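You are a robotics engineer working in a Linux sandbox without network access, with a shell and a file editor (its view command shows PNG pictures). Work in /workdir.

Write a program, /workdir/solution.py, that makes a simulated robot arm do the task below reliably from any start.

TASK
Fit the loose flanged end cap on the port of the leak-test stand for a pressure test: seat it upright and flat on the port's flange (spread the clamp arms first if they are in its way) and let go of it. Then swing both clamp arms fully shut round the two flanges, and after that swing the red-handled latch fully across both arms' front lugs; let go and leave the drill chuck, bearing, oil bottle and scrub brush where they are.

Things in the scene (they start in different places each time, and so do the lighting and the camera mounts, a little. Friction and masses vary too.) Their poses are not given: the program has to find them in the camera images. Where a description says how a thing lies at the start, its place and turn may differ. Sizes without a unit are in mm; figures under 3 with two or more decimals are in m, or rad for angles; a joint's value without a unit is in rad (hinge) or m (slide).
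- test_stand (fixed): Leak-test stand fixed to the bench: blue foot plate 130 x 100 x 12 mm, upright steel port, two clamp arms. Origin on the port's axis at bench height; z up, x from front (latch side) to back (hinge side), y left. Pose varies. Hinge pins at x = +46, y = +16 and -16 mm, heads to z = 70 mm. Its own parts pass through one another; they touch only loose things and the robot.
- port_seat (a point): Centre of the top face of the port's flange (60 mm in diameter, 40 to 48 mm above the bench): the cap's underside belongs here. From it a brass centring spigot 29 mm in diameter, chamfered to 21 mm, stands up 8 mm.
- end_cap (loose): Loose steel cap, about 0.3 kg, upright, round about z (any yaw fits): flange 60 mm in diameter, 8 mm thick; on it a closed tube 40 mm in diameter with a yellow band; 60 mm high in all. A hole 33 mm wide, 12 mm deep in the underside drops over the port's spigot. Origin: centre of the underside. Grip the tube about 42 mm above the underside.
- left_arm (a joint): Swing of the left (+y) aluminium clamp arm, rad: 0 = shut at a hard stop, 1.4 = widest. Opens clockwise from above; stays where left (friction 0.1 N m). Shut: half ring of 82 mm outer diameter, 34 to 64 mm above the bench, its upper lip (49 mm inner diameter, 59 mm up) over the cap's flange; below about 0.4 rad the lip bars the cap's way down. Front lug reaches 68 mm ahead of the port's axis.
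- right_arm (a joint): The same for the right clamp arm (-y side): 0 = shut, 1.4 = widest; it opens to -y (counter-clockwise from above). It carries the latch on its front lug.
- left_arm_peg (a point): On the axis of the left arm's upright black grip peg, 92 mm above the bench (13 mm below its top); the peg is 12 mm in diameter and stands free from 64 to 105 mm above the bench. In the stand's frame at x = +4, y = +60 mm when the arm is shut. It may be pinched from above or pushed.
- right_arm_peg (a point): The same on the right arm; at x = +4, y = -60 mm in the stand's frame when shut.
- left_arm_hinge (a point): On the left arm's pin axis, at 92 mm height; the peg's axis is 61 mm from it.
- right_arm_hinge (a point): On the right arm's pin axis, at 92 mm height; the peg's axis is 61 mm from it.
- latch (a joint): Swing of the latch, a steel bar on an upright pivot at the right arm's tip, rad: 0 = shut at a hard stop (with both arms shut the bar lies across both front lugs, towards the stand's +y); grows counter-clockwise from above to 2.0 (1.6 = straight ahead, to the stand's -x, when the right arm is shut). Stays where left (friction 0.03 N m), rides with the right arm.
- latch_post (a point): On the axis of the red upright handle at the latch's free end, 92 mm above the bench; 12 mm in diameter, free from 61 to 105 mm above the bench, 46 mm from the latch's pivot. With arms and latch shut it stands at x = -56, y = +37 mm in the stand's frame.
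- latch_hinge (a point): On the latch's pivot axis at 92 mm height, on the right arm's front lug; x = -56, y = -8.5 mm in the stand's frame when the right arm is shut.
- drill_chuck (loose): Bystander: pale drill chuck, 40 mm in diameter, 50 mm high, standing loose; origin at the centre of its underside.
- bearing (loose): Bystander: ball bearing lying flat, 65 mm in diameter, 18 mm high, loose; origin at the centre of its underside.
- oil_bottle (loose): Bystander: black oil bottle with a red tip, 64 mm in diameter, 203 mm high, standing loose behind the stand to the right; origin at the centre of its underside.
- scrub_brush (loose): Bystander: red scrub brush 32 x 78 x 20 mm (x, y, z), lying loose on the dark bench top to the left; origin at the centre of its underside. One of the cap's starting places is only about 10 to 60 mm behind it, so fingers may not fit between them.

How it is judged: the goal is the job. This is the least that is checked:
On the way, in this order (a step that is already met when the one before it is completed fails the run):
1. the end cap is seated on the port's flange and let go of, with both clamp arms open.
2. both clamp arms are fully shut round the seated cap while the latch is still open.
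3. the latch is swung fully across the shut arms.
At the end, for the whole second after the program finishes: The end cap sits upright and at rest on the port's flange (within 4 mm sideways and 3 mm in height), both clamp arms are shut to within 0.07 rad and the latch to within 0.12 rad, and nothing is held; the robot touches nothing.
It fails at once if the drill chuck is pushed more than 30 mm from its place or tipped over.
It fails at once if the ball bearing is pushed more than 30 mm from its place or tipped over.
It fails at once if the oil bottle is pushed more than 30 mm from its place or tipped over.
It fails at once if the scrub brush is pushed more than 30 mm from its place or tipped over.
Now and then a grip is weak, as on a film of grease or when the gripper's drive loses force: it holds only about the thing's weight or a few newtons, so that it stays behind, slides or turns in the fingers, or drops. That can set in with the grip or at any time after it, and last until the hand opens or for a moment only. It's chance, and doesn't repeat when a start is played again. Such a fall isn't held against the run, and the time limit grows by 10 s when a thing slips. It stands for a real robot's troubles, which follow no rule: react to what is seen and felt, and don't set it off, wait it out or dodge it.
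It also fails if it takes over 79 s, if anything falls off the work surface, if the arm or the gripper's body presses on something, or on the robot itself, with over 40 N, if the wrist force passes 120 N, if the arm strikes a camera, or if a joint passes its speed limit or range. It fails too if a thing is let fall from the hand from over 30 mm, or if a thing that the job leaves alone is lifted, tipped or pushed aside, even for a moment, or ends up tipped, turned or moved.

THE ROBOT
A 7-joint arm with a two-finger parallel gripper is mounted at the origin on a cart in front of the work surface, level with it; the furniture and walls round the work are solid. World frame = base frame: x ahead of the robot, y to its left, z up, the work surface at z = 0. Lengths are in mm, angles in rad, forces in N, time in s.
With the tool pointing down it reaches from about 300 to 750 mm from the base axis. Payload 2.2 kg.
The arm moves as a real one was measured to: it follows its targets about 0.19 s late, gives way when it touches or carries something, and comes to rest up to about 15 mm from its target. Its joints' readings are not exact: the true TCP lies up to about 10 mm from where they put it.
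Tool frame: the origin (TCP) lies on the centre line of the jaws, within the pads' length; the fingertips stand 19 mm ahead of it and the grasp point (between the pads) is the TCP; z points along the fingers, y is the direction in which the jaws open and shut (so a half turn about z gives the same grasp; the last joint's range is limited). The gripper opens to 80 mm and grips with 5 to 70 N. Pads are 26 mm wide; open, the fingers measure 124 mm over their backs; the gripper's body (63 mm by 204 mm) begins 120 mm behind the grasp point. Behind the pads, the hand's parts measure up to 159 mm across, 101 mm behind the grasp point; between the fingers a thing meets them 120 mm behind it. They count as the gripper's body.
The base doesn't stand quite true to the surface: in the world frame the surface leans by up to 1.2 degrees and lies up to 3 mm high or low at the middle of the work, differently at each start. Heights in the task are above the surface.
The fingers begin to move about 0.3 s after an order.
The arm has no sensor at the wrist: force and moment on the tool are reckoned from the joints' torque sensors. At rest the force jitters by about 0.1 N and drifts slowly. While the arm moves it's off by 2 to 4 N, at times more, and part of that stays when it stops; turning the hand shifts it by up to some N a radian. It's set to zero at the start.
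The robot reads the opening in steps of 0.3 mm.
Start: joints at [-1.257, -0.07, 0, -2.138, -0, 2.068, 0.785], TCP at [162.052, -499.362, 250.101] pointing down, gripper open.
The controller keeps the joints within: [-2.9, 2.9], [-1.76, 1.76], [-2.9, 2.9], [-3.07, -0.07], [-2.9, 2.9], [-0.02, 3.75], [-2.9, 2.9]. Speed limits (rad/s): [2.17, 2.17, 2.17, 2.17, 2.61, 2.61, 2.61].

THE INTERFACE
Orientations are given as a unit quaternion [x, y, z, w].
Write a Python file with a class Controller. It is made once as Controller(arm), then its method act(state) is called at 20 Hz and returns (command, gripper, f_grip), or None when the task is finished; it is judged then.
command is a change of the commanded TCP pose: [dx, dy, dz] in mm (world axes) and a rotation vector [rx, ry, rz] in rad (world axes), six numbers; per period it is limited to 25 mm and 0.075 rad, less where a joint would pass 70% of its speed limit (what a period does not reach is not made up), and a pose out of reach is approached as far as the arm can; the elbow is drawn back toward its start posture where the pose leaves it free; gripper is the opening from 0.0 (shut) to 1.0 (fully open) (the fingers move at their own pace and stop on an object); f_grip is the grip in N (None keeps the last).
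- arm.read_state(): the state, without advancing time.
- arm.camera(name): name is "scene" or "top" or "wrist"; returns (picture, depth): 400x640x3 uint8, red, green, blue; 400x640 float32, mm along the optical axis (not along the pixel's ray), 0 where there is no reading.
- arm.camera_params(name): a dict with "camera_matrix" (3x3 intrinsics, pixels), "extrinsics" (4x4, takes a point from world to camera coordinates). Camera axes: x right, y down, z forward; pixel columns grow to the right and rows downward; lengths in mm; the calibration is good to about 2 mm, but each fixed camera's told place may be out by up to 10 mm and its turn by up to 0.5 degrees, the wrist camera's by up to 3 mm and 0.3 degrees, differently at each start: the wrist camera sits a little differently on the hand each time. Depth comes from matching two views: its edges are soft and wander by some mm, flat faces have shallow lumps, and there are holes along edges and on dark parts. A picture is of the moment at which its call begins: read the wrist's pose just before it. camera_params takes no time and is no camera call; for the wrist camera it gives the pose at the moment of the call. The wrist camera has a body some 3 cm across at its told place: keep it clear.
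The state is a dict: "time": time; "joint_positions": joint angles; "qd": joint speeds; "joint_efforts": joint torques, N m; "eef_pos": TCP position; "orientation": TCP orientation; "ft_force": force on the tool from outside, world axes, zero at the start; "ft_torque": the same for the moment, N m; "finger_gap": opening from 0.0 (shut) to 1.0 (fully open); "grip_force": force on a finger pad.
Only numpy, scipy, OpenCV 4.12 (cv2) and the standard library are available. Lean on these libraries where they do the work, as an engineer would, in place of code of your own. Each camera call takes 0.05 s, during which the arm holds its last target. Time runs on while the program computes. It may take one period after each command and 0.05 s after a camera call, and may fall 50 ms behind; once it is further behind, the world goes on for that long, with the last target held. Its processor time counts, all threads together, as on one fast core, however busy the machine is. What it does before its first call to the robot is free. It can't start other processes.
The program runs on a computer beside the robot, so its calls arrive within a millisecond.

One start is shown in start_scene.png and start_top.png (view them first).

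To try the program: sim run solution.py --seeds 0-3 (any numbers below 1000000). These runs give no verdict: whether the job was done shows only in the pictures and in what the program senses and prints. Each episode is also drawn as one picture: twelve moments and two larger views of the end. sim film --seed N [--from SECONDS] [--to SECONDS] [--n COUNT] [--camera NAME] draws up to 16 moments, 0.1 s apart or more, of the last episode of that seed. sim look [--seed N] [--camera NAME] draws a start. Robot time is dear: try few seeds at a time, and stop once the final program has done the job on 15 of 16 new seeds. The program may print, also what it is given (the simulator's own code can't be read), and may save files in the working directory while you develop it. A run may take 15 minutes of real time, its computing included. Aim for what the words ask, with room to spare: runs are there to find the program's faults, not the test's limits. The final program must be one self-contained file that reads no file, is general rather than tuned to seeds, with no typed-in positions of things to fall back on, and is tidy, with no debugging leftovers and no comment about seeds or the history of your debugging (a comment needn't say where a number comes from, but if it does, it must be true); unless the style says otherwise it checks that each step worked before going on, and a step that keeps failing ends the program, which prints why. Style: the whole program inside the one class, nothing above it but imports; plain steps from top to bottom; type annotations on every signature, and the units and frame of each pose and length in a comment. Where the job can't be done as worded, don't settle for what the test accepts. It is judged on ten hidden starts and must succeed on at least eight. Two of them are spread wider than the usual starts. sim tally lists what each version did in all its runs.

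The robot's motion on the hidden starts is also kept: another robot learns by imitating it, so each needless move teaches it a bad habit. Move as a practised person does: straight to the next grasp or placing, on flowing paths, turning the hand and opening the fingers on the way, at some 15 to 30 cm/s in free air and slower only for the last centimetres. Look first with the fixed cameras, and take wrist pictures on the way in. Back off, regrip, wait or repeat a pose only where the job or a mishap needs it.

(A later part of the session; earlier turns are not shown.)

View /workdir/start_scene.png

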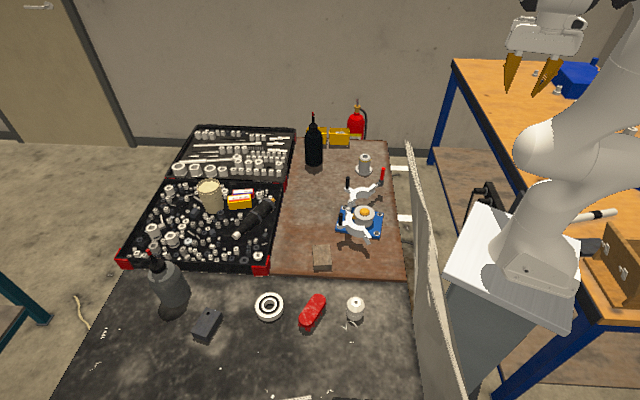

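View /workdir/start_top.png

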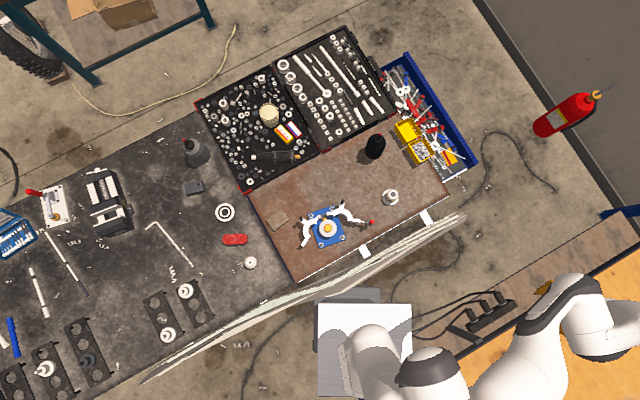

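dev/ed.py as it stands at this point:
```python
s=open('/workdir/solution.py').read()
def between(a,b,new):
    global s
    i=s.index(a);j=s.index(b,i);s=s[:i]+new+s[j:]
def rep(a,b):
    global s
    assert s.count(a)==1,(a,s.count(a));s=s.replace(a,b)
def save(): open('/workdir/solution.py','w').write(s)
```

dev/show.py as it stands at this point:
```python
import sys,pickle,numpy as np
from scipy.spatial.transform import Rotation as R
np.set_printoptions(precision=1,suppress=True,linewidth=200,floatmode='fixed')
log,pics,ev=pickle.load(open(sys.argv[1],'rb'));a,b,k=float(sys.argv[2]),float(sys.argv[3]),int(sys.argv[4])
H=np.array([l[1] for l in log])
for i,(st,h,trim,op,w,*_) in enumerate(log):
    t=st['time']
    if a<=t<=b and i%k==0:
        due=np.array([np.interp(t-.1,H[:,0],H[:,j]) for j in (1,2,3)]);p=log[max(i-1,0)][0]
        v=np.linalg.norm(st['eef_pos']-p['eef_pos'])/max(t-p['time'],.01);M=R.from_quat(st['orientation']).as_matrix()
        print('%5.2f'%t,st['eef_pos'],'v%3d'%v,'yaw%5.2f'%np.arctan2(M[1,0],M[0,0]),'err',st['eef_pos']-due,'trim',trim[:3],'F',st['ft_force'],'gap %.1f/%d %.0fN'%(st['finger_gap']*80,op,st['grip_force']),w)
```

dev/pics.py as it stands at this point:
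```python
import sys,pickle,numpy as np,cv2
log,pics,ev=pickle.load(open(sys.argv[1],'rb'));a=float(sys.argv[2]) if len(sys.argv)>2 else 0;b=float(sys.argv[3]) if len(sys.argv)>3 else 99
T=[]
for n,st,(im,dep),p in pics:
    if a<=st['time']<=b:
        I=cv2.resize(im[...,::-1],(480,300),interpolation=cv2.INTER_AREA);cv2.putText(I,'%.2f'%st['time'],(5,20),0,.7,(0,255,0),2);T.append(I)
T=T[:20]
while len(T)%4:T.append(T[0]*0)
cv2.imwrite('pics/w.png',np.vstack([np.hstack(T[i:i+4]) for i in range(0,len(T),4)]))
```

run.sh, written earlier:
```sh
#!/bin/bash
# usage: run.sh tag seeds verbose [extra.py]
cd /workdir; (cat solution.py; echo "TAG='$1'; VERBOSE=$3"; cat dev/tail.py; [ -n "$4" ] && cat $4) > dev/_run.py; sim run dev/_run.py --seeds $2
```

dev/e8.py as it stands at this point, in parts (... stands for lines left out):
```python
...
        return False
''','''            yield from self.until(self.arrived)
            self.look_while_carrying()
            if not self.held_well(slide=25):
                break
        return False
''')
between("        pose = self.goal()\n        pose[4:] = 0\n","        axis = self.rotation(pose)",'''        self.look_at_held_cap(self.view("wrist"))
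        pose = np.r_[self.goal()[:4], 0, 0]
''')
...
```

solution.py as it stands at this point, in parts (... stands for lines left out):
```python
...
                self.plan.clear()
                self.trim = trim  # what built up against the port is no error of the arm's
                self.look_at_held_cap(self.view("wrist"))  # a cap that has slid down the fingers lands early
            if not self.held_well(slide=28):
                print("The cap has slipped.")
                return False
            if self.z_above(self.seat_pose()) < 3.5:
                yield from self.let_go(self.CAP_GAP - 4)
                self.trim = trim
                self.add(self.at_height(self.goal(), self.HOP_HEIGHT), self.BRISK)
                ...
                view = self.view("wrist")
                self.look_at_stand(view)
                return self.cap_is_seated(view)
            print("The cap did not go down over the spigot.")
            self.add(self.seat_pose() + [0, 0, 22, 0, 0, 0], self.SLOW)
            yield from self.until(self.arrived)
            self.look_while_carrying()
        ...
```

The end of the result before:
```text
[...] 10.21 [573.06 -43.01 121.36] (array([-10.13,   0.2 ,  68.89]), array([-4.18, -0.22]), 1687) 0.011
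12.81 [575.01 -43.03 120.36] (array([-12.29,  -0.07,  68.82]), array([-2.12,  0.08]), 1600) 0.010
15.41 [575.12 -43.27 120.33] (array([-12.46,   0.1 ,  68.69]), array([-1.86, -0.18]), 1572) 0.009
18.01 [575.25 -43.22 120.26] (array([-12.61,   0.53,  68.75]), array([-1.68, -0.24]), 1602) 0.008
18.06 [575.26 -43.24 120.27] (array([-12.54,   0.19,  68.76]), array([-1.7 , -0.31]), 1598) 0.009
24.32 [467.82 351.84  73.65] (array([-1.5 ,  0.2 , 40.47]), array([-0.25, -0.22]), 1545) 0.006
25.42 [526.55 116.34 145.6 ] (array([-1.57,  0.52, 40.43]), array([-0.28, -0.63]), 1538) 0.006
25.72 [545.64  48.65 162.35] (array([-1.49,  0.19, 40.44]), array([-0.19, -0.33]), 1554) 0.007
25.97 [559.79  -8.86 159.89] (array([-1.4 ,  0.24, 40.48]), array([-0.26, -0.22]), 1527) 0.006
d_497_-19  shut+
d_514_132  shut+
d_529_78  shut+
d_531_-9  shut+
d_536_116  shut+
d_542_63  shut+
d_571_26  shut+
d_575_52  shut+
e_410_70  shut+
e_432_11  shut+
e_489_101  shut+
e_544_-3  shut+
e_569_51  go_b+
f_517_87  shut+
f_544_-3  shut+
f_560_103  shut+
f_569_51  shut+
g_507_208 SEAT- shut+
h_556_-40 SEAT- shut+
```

```bash
cd /workdir && cat > dev/e10.py <<'EOF'
import sys; sys.path.insert(0,'dev')
from ed import *
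rep('''            if not self.held_well(slide=28):
                print("The cap has slipped.")
                return False
            if self.z_above(self.seat_pose()) < 3.5:
''','''            if self.holding() and self.z_above(self.seat_pose()) < 3.5:
''')
rep('''            print("The cap did not go down over the spigot.")
''','''            if not self.held_well(slide=25):
                print("The cap has slipped.")
                return False
            print("The cap did not go down over the spigot.")
''')
save()
EOF
python3 dev/e10.py; export OPENBLAS_NUM_THREADS=1; rm -f data/*_g_* data/*_h_*
sed 's/COND/d<165/; s/DUR/0.3/' dev/f_tpl.py > dev/f_stand.py
dev/run.sh g 22-24 1 dev/f_stand.py | grep -v "stand True\|held \["
```

```text
seed 22: ran (34.38 s, 0.62 s of it while the program computed)
  peaks (forces smoothed over 0.04 s; joint_speed as a share of its limit): {'wrist_N': 11.23, 'joint_speed': 0.71}
  printed:
    start (556-40j) 0.09 {'left': 0.69, 'right': 1.14, 'latch': 1.55} [462.9 352.6   3.9] [-0.8  0.7  0. ]
     3.82 cap guess [462.9 352.6   3.9] -> (array([472.8, 351.2,   1.3]), array([-0.8,  0.9]), 1835) tcp [454.7 290.6 161.7]
     4.12 cap guess [472.8 351.2   1.3] -> (array([471.4, 350.8,   1.4]), array([-0.9,  0.4]), 1754) tcp [465.8 348.7 148.5]
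     4.52 cap guess [471.4 350.8   1.4] -> (array([470.4, 352.5,   1.1]), array([-0.7,  0.2]), 1803) tcp [471.1 349.9  90.3]
     5.97 cap guess [469.6 351.9  25.4] -> (array([469. , 351.3,  25.3]), array([-0.2, -0. ]), 1535) tcp [470.  351.7  65.2]
     5.97 stand False (563.1-40.5j) 0.088 [0.688, 1.14, 1.55] tcp [470.  351.7  65.2]
     7.12 cap guess [523.9 118.4 102.6] -> (array([523.6, 118.4, 102.6]), array([-0.1,  0.2]), 1535) tcp [524.8 118.9 142.6]
    FAULT at 7.12 [525. 119. 143.] 164
     7.42 cap guess [542.7  50.  119.4] -> (array([542.9,  50. , 119.4]), array([-0.7, -0.1]), 1559) tcp [543.7  50.4 159.3]
     7.67 cap guess [560.8  -9.9 121.6] -> None tcp [561.4  -9.7 161.6]
    The cap has slipped.
     8.12 cap guess [567.7 -43.3  51.2] -> None tcp [568.6 -42.6 123.1]
     8.12 search 1.5 None
     8.22 search 4.0 namespace(base=array([ 383.9, -126.1,   17.6]), axis=array([0.3, 0.9, 0.1]), area=np.float64(2141.917160235851))
     9.62 cap guess [ 383.9 -126.1   17.6] -> None tcp [454.8 -25.1 118.9]
     9.92 cap guess [ 383.9 -126.1   17.6] -> None tcp [418.  -26.7 111.6]
    10.32 cap guess [ 383.9 -126.1   17.6] -> None tcp [407.  -59.8  67.1]
    The cap is not where it was expected.
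    11.22 cap guess [565.8 -45.6  52.9] -> None tcp [394.3 -82.2 128.8]
    11.22 search 1.5 namespace(base=array([ 392.6, -136.2,    8.9]), axis=array([0.8, 0.5, 0.4]), area=np.float64(2103.548779492104))
    11.86 cap guess [ 392.6 -136.2    8.9] -> (array([ 391.7, -137.2,    8.6]), array([45.6, 25.6]), 2157) tcp [417.9 -89.8 128.6]
    12.16 cap guess [ 391.7 -137.2    8.6] -> None tcp [440.9 -85.8 101.2]
    12.56 cap guess [ 391.7 -137.2    8.6] -> None tcp [449.3 -97.1  67.3]
    The cap is askew in the fingers.
    14.11 cap guess [ 390.1 -135.4   50.5] -> (array([ 390.7, -136.5,   49.7]), array([45.3, 26.1]), 1068) tcp [ 424.5 -118.4   73.1]
    18.26 stand False (565.8-45.6j) 0.102 [0.668, 1.075, 1.585] tcp [469.6 305.9 112.8]
    18.26 cap guess [565.8 -45.6  50.2] -> None tcp [469.6 305.9 112.8]
    18.26 search 1.5 namespace(base=array([484.1, 352.3,   2.2]), axis=array([-0.,  0.,  1.]), area=np.float64(1659.7059941703103))
    18.43 cap guess [484.1 352.3   2.2] -> (array([484.6, 349.4,   2.3]), array([-0.5,  0.2]), 1605) tcp [446.5 321.6 122.6]
    18.68 cap guess [484.6 349.4   2.3] -> (array([484.6, 348.8,   2.4]), array([-0.6, -0.1]), 1621) tcp [445.6 331.4 118.3]
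    19.07 cap guess [484.6 348.8   2.4] -> (array([484.6, 349.5,   1.7]), array([-0.6,  0.5]), 1744) tcp [479.4 348.4  89.6]
    20.52 cap guess [484.  349.7  35. ] -> (array([483.2, 349.8,  34.8]), array([-0.5, -0.1]), 1521) tcp [483.2 350.1  73.5]
    20.52 stand False (565.8-45.6j) 0.102 [0.668, 1.075, 1.585] tcp [483.2 350.1  73.5]
    21.62 cap guess [531.7 114.8 112.7] -> (array([531.6, 114.7, 112.6]), array([-0.2,  0.6]), 1510) tcp [531.8 115.2 151.3]
    21.93 cap guess [547.1  46.3 126.6] -> (array([547.1,  46.6, 126.5]), array([-0.2,  0.7]), 1489) tcp [547.4  46.8 165.3]
    22.18 cap guess [561.4  -8.9 118.1] -> (array([561.4,  -8.9, 118. ]), array([-0.3,  0.4]), 1520) tcp [561.5  -8.8 156.9]
    23.62 cap guess [567.8 -42.7  51.1] -> (array([567.3, -42.6,  50.9]), array([-0.4,  0.9]), 1791) tcp [566.9 -43.9  91.1]
    32.92 cap guess [566.5 -44.   52.2] -> (array([568.3, -45.3,  52.1]), array([-0.4,  0.5]), 1137) tcp [484.3 -25.2 138.9]
    Done: cap seated, arms and latch shut.
    data/run_g_556_-40.pkl end {'left': -0.001, 'right': -0.001, 'latch': -0.016}
seed 23: ran (27.06 s, 1.41 s of it while the program computed)
  peaks (forces smoothed over 0.04 s; joint_speed as a share of its limit): {'wrist_N': 5.5, 'joint_speed': 0.71}
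  printed:
    start (530+149j) -0.25 {'left': 0.87, 'right': 1.03, 'latch': 1.28} [651.  -92.6   0.5] [-0.7  0.5  0. ]
     2.76 cap guess [651.  -92.6   0.5] -> (array([ 658.4, -102.6,   13. ]), array([-0.3,  1.5]), 1529) tcp [ 600.6 -133.4  163.1]
     3.06 cap guess [ 658.4 -102.6   13. ] -> (array([ 657.8, -101.3,   13.4]), array([-1.1,  2.1]), 1712) tcp [648.6 -97.5 149. ]
     3.46 cap guess [ 657.8 -101.3   13.4] -> (array([657.9, -99.8,  13.3]), array([-0.9,  2. ]), 1757) tcp [ 655.3 -102.6  102. ]
     4.96 cap guess [659.2 -97.5  44.1] -> (array([658.9, -96. ,  44. ]), array([-0.6,  1.1]), 1555) tcp [658.  -97.6  84.4]
     4.96 stand False (536.8+142.2j) -0.247 [0.869, 1.027, 1.275] tcp [658.  -97.6  84.4]
    FAULT at 5.86 [605.   0. 262.] 158
     6.06 cap guess [592.1  34.6 219.7] -> (array([592.1,  34.3, 219.8]), array([1.1, 2. ]), 1536) tcp [590.8  34.6 260.1]
     6.36 cap guess [571.7  78.8 174. ] -> None tcp [570.4  79.4 214.3]
    The cap has slipped.
     6.76 cap guess [537.9 151.2  57.4] -> None tcp [542.  140.7 145.8]
     6.76 search 1.5 None
     6.86 search 4.0 namespace(base=array([421.5, 214. ,  37.3]), axis=array([-0.8,  0.6, -0.2]), area=np.float64(2962.8247334314547))
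     8.16 cap guess [421.5 214.   37.3] -> (array([402.4, 241.5,  39.7]), array([-38.2,  40.1]), 1139) tcp [393.9 234.3 124.4]
     8.46 cap guess [402.4 241.5  39.7] -> (array([397.9, 245.4,  36.2]), array([-37.9,  41.4]), 1885) tcp [357.1 260.6 119.7]
     8.86 cap guess [397.9 245.4  36.2] -> (array([397.5, 245.5,  35.9]), array([-38.2,  41.1]), 1884) tcp [363.5 253.9 106.5]
    11.61 stand False (537.9+151.2j) -0.298 [0.815, 1.076, 1.177] tcp [390.6 236.  157. ]
    11.61 cap guess [537.9 151.2  59.1] -> None tcp [390.6 236.  157. ]
    11.61 search 1.5 namespace(base=array([382.4, 228.7,  36.8]), axis=array([-0.5,  0.8, -0.2]), area=np.float64(1595.529500935693))
    13.83 cap guess [382.4 228.7  36.8] -> (array([384.9, 228.7,  37.2]), array([-29.2,  47.8]), 2098) tcp [370.3 235.2 145.2]
    14.13 cap guess [384.9 228.7  37.2] -> (array([385.2, 229.7,  37.1]), array([-29.3,  47.8]), 2271) tcp [367.2 237.  138.8]
    14.53 cap guess [385.2 229.7  37.1] -> (array([385.6, 230.5,  36.9]), array([-29.3,  47.8]), 2431) tcp [367.3 237.3 124.6]
    17.28 cap guess [536.3 153.3  60.4] -> None tcp [398.2 204.2 174.9]
    17.28 search 1.5 namespace(base=array([386.9, 225.3,  36.8]), axis=array([-0.5,  0.8, -0.2]), area=np.float64(1899.8396799161847))
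    17.88 cap guess [386.9 225.3  36.8] -> (array([386.7, 224. ,  36.9]), array([-27.8,  48.4]), 1869) tcp [387.6 215.8 183.1]
    18.18 cap guess [386.7 224.   36.9] -> (array([386.7, 227.7,  37.3]), array([-28.8,  48. ]), 2127) tcp [377.9 226.8 156.3]
    18.57 cap guess [386.7 227.7  37.3] -> (array([385.6, 230.5,  36.7]), array([-29.3,  47.8]), 2421) tcp [376.3 239.6 121.4]
    21.32 cap guess [536.2 153.3  60.3] -> None tcp [397.6 205.  175.8]
    21.32 search 1.5 namespace(base=array([387.4, 225.3,  36.9]), axis=array([-0.5,  0.8, -0.2]), area=np.float64(1897.9313322428006))
    21.95 cap guess [387.4 225.3  36.9] -> (array([386.7, 224.8,  37. ]), array([-27.9,  48.4]), 1894) tcp [387.5 215.9 180.8]
    22.25 cap guess [386.7 224.8  37. ] -> (array([386.5, 228.4,  37.2]), array([-28.7,  48. ]), 2175) tcp [375.1 229.6 153.3]
    22.65 cap guess [386.5 228.4  37.2] -> (array([385.4, 230.8,  36.6]), array([-29.4,  47.7]), 2417) tcp [378.8 238.8 114.1]
    25.40 cap guess [536.4 153.8  60.3] -> None tcp [397.1 205.  175.7]
    25.40 search 1.5 namespace(base=array([387.7, 225.3,  36.9]), axis=array([-0.5,  0.8, -0.2]), area=np.float64(1952.1974493683526))
    Giving up: the cap could not be seated
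    data/run_g_530_149.pkl end {'left': 0.791, 'right': 1.102, 'latch': 1.177}
seed 24: stopped at 23.67 s: the program stopped with an error, or used up its computing time (23.67 s, 1.52 s of it while the program computed)
  peaks (forces smoothed over 0.04 s; joint_speed as a share of its limit): {'wrist_N': 33.12, 'joint_speed': 0.71}
  printed:
    Traceback (most recent call last):
      File "/workdir/dev/_run.py", line 996, in act
        pickle.dump((s.log,s.arm.pics,s.ev),open(name,'wb')); pickle.dump((s.clutter,s.bench),open(name.replace('run_','map_'),'wb'))
        ~~~~~~~~~~~^^^^^^^^^^^^^^^^^^^^^^^^^^^^^^^^^^^^^^^^^
    OSError: [Errno 27] File too large
    start (443+21j) 0.0 {'left': 0.74, 'right': 0.98, 'latch': 1.62} [417.8 266.2   0. ] [ 2.5 -1.9  0. ]
     3.44 cap guess [417.8 266.2   0. ] -> (array([434.6, 248.2,   5.2]), array([-1.6, -0.4]), 1799) tcp [416.2 186.8 161.4]
     3.74 cap guess [434.6 248.2   5.2] -> (array([434.3, 248.8,   5.2]), array([-2.2, -1. ]), 1723) tcp [423.1 248.1 151.5]
     4.14 cap guess [434.3 248.8   5.2] -> (array([433.5, 249.8,   4.7]), array([-1.7, -0.9]), 1844) tcp [433.2 244.7 100.5]
     5.64 cap guess [435.5 247.7  30.5] -> (array([435.4, 247.9,  30.3]), array([-1.3, -1.5]), 1561) tcp [434.4 246.8  70.4]
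     5.64 stand False (458.3+4.8j) 0.004 [0.741, 0.98, 1.625] tcp [434.4 246.8  70.4]
     6.14 cap guess [442.8 173.1  95. ] -> (array([442.8, 173.1,  95. ]), array([-1.5, -0.5]), 1543) tcp [441.6 172.5 135.2]
    FAULT at 6.24 [443. 151. 145.] 144
     6.44 cap guess [443.6 107.2 117.5] -> (array([443.7, 106.8, 117.5]), array([-1.6, -0.5]), 1564) tcp [442.5 106.7 157.7]
     6.69 cap guess [453.8  44.  107.9] -> None tcp [452.   44.1 148.1]
    The cap has slipped.
     7.14 cap guess [458.4   2.7  49.5] -> None tcp [455.    4.1 122.9]
     7.14 search 1.5 None
     7.24 search 4.0 namespace(base=array([340.1,  21.8,  23.8]), axis=array([ 0.5, -0.9, -0.1]), area=np.float64(1625.4149096440033))
     8.42 cap guess [340.1  21.8  23.8] -> None tcp [409.  -32.2 112.9]
     8.72 cap guess [340.1  21.8  23.8] -> None tcp [387.6 -44.3  99. ]
     9.12 cap guess [340.1  21.8  23.8] -> None tcp [380.6 -37.6  60.4]
    The cap is not where it was expected.
    10.02 cap guess [455.9  -1.1  49.4] -> None tcp [364.  -15.2 125.2]
    10.02 search 1.5 None
    10.12 search 4.0 None
    10.34 search 4.0 namespace(base=array([471. , 124.7,  20. ]), axis=array([-0.2, -0.6,  0.8]), area=np.float64(694.7586264565407))
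    12.49 cap guess [471.  124.7  20. ] -> None tcp [439.9  37.8 136.6]
    12.79 cap guess [471.  124.7  20. ] -> None tcp [449.6  48.1 132.9]
    13.19 cap guess [471.  124.7  20. ] -> None tcp [454.   70.7  93.5]
    The cap is not where it was expected.
    14.04 stand False (455.9-1.1j) -0.019 [0.754, 0.955, 1.618] tcp [453.9 104.9 107.4]
    14.04 cap guess [455.9  -1.1  49.2] -> None tcp [453.9 104.9 107.4]
    14.04 search 1.5 None
    14.14 search 4.0 None
    14.48 search 4.0 namespace(base=array([ 658.4, -153.5,   19.9]), axis=array([ 0.5, -0.8,  0. ]), area=np.float64(1938.6008684662918))
    16.64 cap guess [ 658.4 -153.5   19.9] -> None tcp [ 667.7 -171.1  168.2]
    16.94 cap guess [ 658.4 -153.5   19.9] -> None tcp [ 687.5 -198.1  116.6]
    17.34 cap guess [ 658.4 -153.5   19.9] -> None tcp [ 681.4 -192.3   68. ]
    The cap is not where it was expected.
    18.14 stand False (455.9-1.1j) -0.019 [0.754, 0.955, 1.618] tcp [ 680.4 -188.   104.7]
    18.14 cap guess [455.9  -1.1  39.8] -> None tcp [ 680.4 -188.   104.7]
    18.14 search 1.5 None
    18.24 search 4.0 namespace(base=array([424.2,  84.2,  38.6]), axis=array([ 1. , -0.1, -0.1]), area=np.float64(1106.0027188338806))
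    20.13 cap guess [424.2  84.2  38.6] -> None tcp [550.2  42.6 135.7]
    20.43 cap guess [424.2  84.2  38.6] -> None tcp [530.8  66.7 101.3]
    20.83 cap guess [424.2  84.2  38.6] -> None tcp [508.2  74.7  79.9]
    The cap is not where it was expected.
    21.73 cap guess [457.2   4.5  49.6] -> None tcp [461.9  76.1 114.2]
    21.73 search 1.5 None
    21.83 search 4.0 None
    22.14 search 4.0 None
    23.19 cap guess [456.6   2.1  51.6] -> None tcp [387.   63.9 236.2]
    23.19 search 1.5 None
    23.29 search 4.0 None
    23.48 search 4.0 None
    Giving up: the cap is nowhere to be seen
    data/run_g_443_21.pkl end {'left': 0.321, 'right': 0.956, 'latch': 1.63}
seed 22 drawn, picture: /workdir/pics/film_78_22.png
seed 23 drawn, picture: /workdir/pics/film_78_23.png
seed 24 drawn, picture: /workdir/pics/film_78_24.png
3 run
```

View /workdir/pics/film_78_23.png

View /workdir/pics/film_78_24.png

```bash
cd /workdir && export OPENBLAS_NUM_THREADS=1; python3 dev/show.py data/run_g_530_149.pkl 4.8 17.4 4; python3 dev/pics.py data/run_g_530_149.pkl 6 18; ls -la data/run_g*
```

View /workdir/pics/w.png

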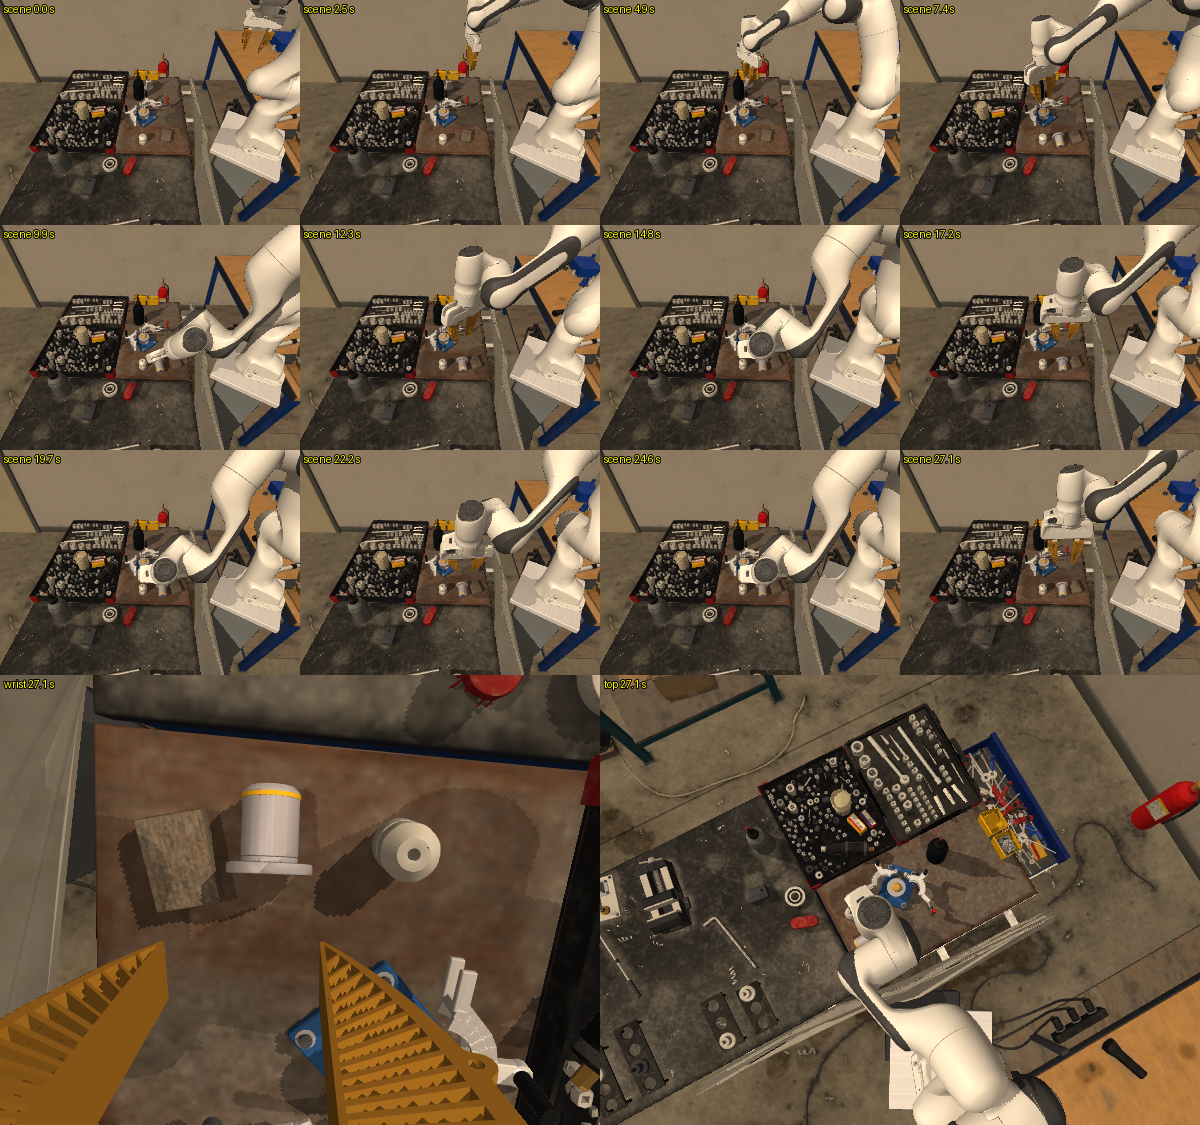

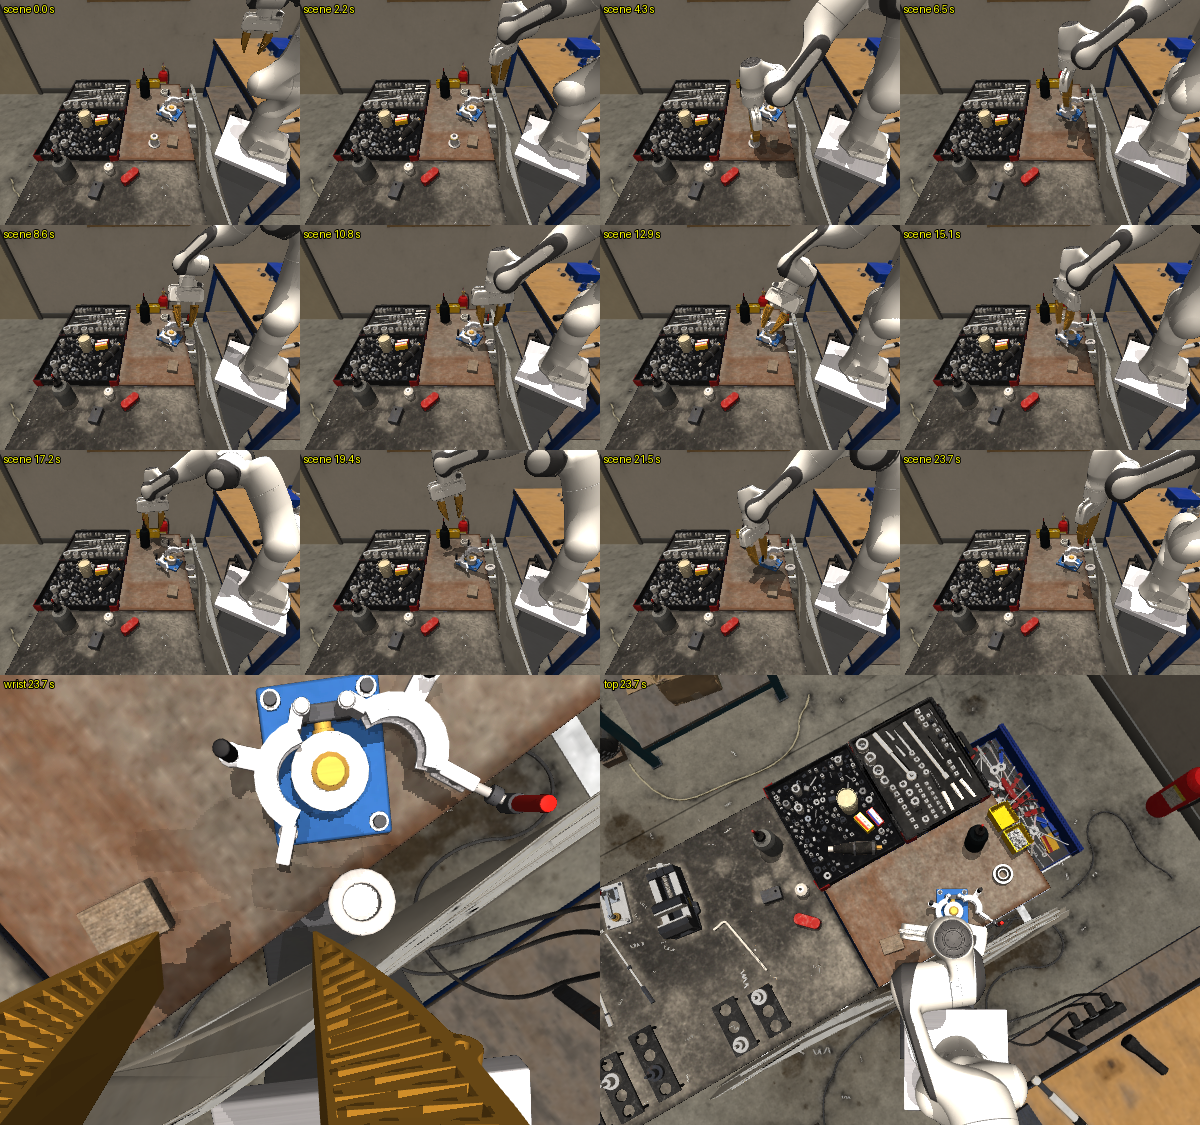

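```text
 4.86 [656.0 -96.5  67.4] v123 yaw 1.20 err [-1.2  1.8 -4.4] trim [0.4 1.2 3.8] F [-9.6  2.2 -5.7] gap 37.0/0 45N carry_cap:183
 5.11 [656.6 -95.4 111.6] v177 yaw 1.18 err [ 1.6 -1.6 -0.9] trim [-0.0  1.4  4.4] F [-9.2 -1.6 -4.6] gap 37.0/0 45N carry_cap:185
 5.31 [643.7 -71.3 151.4] v287 yaw 1.06 err [-0.3  2.4 -2.4] trim [-0.1  1.4  5.2] F [-9.2  4.3 -5.8] gap 37.0/0 45N carry_cap:185
 5.51 [631.7 -46.1 199.7] v257 yaw 0.91 err [0.6 2.9 2.6] trim [-0.3  0.3  4.8] F [-9.7  4.3 -4.9] gap 37.0/0 45N carry_cap:185
 5.71 [617.0 -23.3 239.2] v240 yaw 0.75 err [-1.6  0.5 -0.4] trim [-0.0  0.0  4.5] F [-8.9  3.8 -4.2] gap 37.0/0 45N carry_cap:185
 5.91 [601.2   8.9 265.7] v205 yaw 0.57 err [-2.1  2.1  1.4] trim [ 0.6 -0.5  4.5] F [-8.3  3.8 -1.8] gap 37.0/0 45N carry_cap:185
 6.16 [581.8  50.7 244.2] v243 yaw 0.32 err [-0.1  0.5  1.5] trim [ 0.6 -0.8  3.7] F [-8.0  6.3 -3.8] gap 37.0/0 45N carry_cap:185
 6.36 [570.4  79.4 214.3] v207 yaw 0.14 err [ 2.4 -3.9  7.0] trim [0.1 0.2 1.8] F [-5.2  3.2  1.6] gap 43.7/0 0N carry_cap:191
 6.61 [552.6 120.6 171.7] v269 yaw-0.08 err [ 1.5 -4.7  9.2] trim [-0.6  1.3 -1.2] F [-5.0  3.8  0.7] gap 33.3/64 0N find_cap_again:252
 6.86 [539.3 147.8 144.3] v 77 yaw-0.24 err [ 0.2 -0.7 -2.9] trim [-0.8  3.1 -2.6] F [-5.3  5.8 -1.6] gap 24.6/64 0N pick_cap:156
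 7.41 [535.7 147.4 153.3] v 75 yaw-0.25 err [ 0.8 -4.7  2.9] trim [-0.8  4.6 -4.3] F [-1.6  2.7 -1.0] gap 63.8/64 0N pick_cap:156
 7.61 [504.6 169.2 145.8] v262 yaw-0.30 err [-1.3 -1.0  1.0] trim [-0.7  5.5 -4.3] F [-1.7  3.8 -0.1] gap 64.1/64 0N pick_cap:156
 7.81 [464.5 198.1 143.8] v223 yaw-0.37 err [1.4 1.1 7.1] trim [-0.7  5.0 -6.0] F [-2.6  5.5  0.2] gap 64.1/64 0N pick_cap:156
 8.01 [426.1 215.7 131.8] v225 yaw-0.44 err [ 6.1 -8.2  3.2] trim [-2.0  6.5 -7.4] F [-1.7  2.5  0.2] gap 64.1/64 0N pick_cap:156
 8.26 [374.8 246.7 122.0] v228 yaw-0.52 err [  8.0 -10.7   3.9] trim [-4.5 10.3 -8.4] F [-2.6  4.7 -0.4] gap 64.1/64 0N pick_cap:156
 8.46 [357.1 260.6 119.7] v 43 yaw-0.55 err [ 20.9 -24.8  12.4] trim [ -8.9  12.0 -12.0] F [-2.4  4.6  0.6] gap 64.1/64 0N pick_cap:163
 8.71 [361.5 253.7 113.5] v 44 yaw-0.56 err [ 22.9 -43.7  27.9] trim [-12.0  12.0 -12.0] F [-3.2  4.0 -0.1] gap 64.1/64 0N pick_cap:156
 8.96 [364.4 251.0 101.4] v 59 yaw-0.57 err [ 13.5 -38.6  38.9] trim [-12.0  12.0 -12.0] F [-3.1  3.4 -1.7] gap 64.1/64 0N close_fingers:339
 9.16 [370.7 248.2  93.2] v 60 yaw-0.59 err [ 10.6 -34.6  45.0] trim [-12.0  12.0 -12.0] F [-3.9  4.6 -1.6] gap 64.1/64 0N close_fingers:339
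 9.36 [389.7 236.8  89.9] v127 yaw-0.60 err [ 22.8 -40.7  52.6] trim [-12.0  12.0 -12.0] F [-1.2  2.7  0.8] gap 64.1/64 0N close_fingers:339
 9.56 [385.2 236.5  84.4] v 65 yaw-0.56 err [ 15.7 -39.1  50.9] trim [-12.0  12.0 -12.0] F [-2.2  4.5 -0.3] gap 64.1/64 0N close_fingers:339
 9.76 [382.5 238.6  84.6] v  6 yaw-0.56 err [ 13.0 -37.0  51.1] trim [-12.0  12.0 -12.0] F [-2.7  4.0 -0.1] gap 64.1/64 0N close_fingers:339
 9.96 [383.7 238.3  85.4] v  9 yaw-0.56 err [ 14.2 -37.3  52.0] trim [-12.0  12.0 -12.0] F [-2.0  3.4 -0.9] gap 64.1/64 0N close_fingers:339
10.16 [384.3 237.4  85.4] v  2 yaw-0.56 err [ 14.8 -38.2  51.9] trim [-12.0  12.0 -12.0] F [-0.2  4.2 -0.6] gap 64.1/0 0N close_fingers:341
10.36 [384.2 237.5  85.2] v  1 yaw-0.56 err [ 14.7 -38.1  51.8] trim [-12.0  12.0 -12.0] F [-0.5  3.5  0.0] gap 64.1/0 0N close_fingers:341
10.56 [384.1 237.7  85.1] v  0 yaw-0.56 err [ 14.6 -37.9  51.7] trim [-12.0  12.0 -12.0] F [-0.7  3.7 -0.3] gap 53.3/0 0N close_fingers:341
10.76 [384.4 239.4  85.4] v  9 yaw-0.56 err [ 14.9 -36.2  52.0] trim [-12.0  12.0 -12.0] F [-3.0  4.2  0.5] gap 33.6/0 0N close_fingers:341
10.96 [384.1 240.1  85.9] v  6 yaw-0.56 err [ 14.6 -35.5  52.3] trim [-12.0  12.0 -12.0] F [-1.0  4.2 -1.7] gap 13.6/64 0N find_cap_again:252
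11.16 [381.3 247.2  96.7] v114 yaw-0.55 err [ 11.8 -28.4  50.5] trim [-12.0  12.0 -12.0] F [-2.0  3.3  0.2] gap 3.4/64 0N find_cap_again:252
11.36 [368.5 257.5 109.5] v 83 yaw-0.57 err [ -1.0 -18.2  28.1] trim [-11.9  12.0 -12.0] F [-3.4  5.3 -2.8] gap 21.9/64 0N find_cap_again:252
11.56 [386.0 242.1 145.5] v294 yaw-0.56 err [ 16.5 -33.5  26.0] trim [-12.0  12.0 -12.0] F [-1.2  4.7  0.1] gap 41.6/64 0N find_cap_again:252
12.03 [391.8 225.6 186.2] v 55 yaw-0.57 err [ 22.3 -50.1  39.0] trim [-12.0  12.0 -12.0] F [-2.8  4.7  0.5] gap 64.1/64 0N pick_cap:156
12.23 [394.7 224.7 184.8] v 46 yaw-0.46 err [ 26.6 -52.0  39.2] trim [-12.0  12.0 -12.0] F [-3.5  4.1 -0.5] gap 64.1/64 0N pick_cap:156
12.43 [394.6 222.9 181.2] v 28 yaw-0.23 err [ 28.9 -55.8  41.1] trim [-12.0  12.0 -12.0] F [-4.0  4.6 -0.6] gap 64.1/64 0N pick_cap:156
12.63 [390.2 225.2 177.6] v 29 yaw 0.01 err [ 27.1 -55.6  42.9] trim [-12.0  12.0 -12.0] F [-5.6  3.6  0.6] gap 64.1/64 0N pick_cap:156
12.83 [387.2 226.5 173.3] v 27 yaw 0.25 err [ 26.6 -56.3  44.1] trim [-12.0  12.0 -12.0] F [-7.3  4.0 -1.0] gap 64.1/64 0N pick_cap:156
13.03 [385.0 228.8 168.3] v 31 yaw 0.48 err [ 26.9 -56.1  44.6] trim [-12.0  12.0 -12.0] F [-7.1  4.3 -2.0] gap 64.1/64 0N pick_cap:156
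13.23 [383.1 232.5 162.4] v 39 yaw 0.71 err [ 27.6 -54.4  44.2] trim [-12.0  12.0 -12.0] F [-7.1  3.2 -1.0] gap 64.1/64 0N pick_cap:156
13.43 [378.1 233.2 155.1] v 47 yaw 0.93 err [ 25.1 -55.8  42.4] trim [-12.0  12.0 -12.0] F [-9.9  2.5 -2.8] gap 64.1/64 0N pick_cap:156
13.63 [373.4 233.8 149.5] v 30 yaw 1.14 err [ 22.9 -57.2  42.3] trim [-12.0  12.0 -12.0] F [-10.0   0.7  -1.4] gap 64.1/64 0N pick_cap:156
13.83 [370.3 235.2 145.2] v 26 yaw 1.36 err [ 22.4 -57.9  43.5] trim [-12.0  12.0 -12.0] F [-10.4   1.0  -2.4] gap 64.1/64 0N pick_cap:163
14.08 [367.3 237.1 139.6] v 18 yaw 1.61 err [ 22.1 -58.5  44.7] trim [-12.0  12.0 -12.0] F [-10.7  -2.2  -1.6] gap 64.1/64 0N pick_cap:156
14.33 [365.3 238.9 134.1] v 31 yaw 1.92 err [ 21.5 -59.2  45.6] trim [-12.0  12.0 -12.0] F [-10.4  -2.9  -0.7] gap 64.1/64 0N pick_cap:156
14.53 [367.3 237.3 124.6] v 83 yaw 2.17 err [ 22.0 -57.8  46.8] trim [-12.0  12.0 -12.0] F [-11.2  -3.5   0.5] gap 64.1/64 0N pick_cap:163
14.78 [385.5 224.3  93.9] v158 yaw 2.19 err [ 30.6 -55.2  38.8] trim [-12.0  12.0 -12.0] F [-7.7 -2.4  1.0] gap 64.1/64 0N close_fingers:339
14.98 [395.6 216.4  76.3] v 80 yaw 2.19 err [ 34.5 -54.0  34.8] trim [-12.0  12.0 -12.0] F [-9.4 -4.1  0.4] gap 64.1/64 0N close_fingers:339
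15.18 [399.3 214.0  70.4] v 13 yaw 2.18 err [ 35.3 -51.8  35.5] trim [-12.0  12.0 -12.0] F [-9.1 -2.5  0.8] gap 64.1/64 0N close_fingers:339
15.38 [398.3 216.2  70.5] v 13 yaw 2.18 err [ 34.2 -49.4  36.0] trim [-12.0  12.0 -12.0] F [-10.6  -3.6   1.2] gap 64.1/64 0N close_fingers:339
15.58 [397.5 216.4  70.5] v  6 yaw 2.17 err [ 33.4 -49.1  36.0] trim [-12.0  12.0 -12.0] F [-10.3  -2.9   0.4] gap 64.1/64 0N close_fingers:339
15.78 [397.2 215.4  70.7] v  3 yaw 2.17 err [ 33.0 -50.1  36.2] trim [-12.0  12.0 -12.0] F [-10.7  -4.0  -1.0] gap 64.1/0 0N close_fingers:341
15.98 [398.2 214.9  71.2] v  7 yaw 2.16 err [ 34.0 -50.7  36.7] trim [-12.0  12.0 -12.0] F [-10.0  -3.1  -0.9] gap 64.1/0 0N close_fingers:341
16.18 [399.0 214.4  71.7] v  3 yaw 2.16 err [ 34.9 -51.1  37.2] trim [-12.0  12.0 -12.0] F [-8.6 -3.5 -0.1] gap 57.9/0 0N close_fingers:341
16.38 [399.6 214.4  71.8] v  3 yaw 2.16 err [ 35.5 -51.1  37.3] trim [-12.0  12.0 -12.0] F [-9.2 -3.8  0.1] gap 38.5/0 0N close_fingers:341
16.58 [400.3 214.3  71.9] v  3 yaw 2.15 err [ 36.1 -51.2  37.5] trim [-12.0  12.0 -12.0] F [-9.9 -3.4 -1.0] gap 18.5/64 0N find_cap_again:252
16.78 [397.4 213.4  76.8] v 83 yaw 2.15 err [ 33.2 -52.1  35.3] trim [-12.0  12.0 -12.0] F [-10.6  -3.3  -3.4] gap 1.2/64 0N find_cap_again:252
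16.98 [399.8 208.4 116.0] v236 yaw 2.14 err [ 35.7 -57.1  43.1] trim [-12.0  12.0 -12.0] F [-9.0 -1.8 -0.4] gap 16.9/64 0N find_cap_again:252
17.18 [398.9 204.7 157.9] v190 yaw 2.15 err [ 34.8 -60.8  46.7] trim [-12.0  12.0 -12.0] F [-10.6  -3.0   0.7] gap 36.7/64 0N find_cap_again:252
-rw-r--r-- 1 agent agent 67108864 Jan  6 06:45 data/run_g_443_21.pkl
-rw-r--r-- 1 agent agent 50598072 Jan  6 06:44 data/run_g_530_149.pkl
-rw-r--r-- 1 agent agent 66864572 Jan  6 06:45 data/run_g_556_-40.pkl
```

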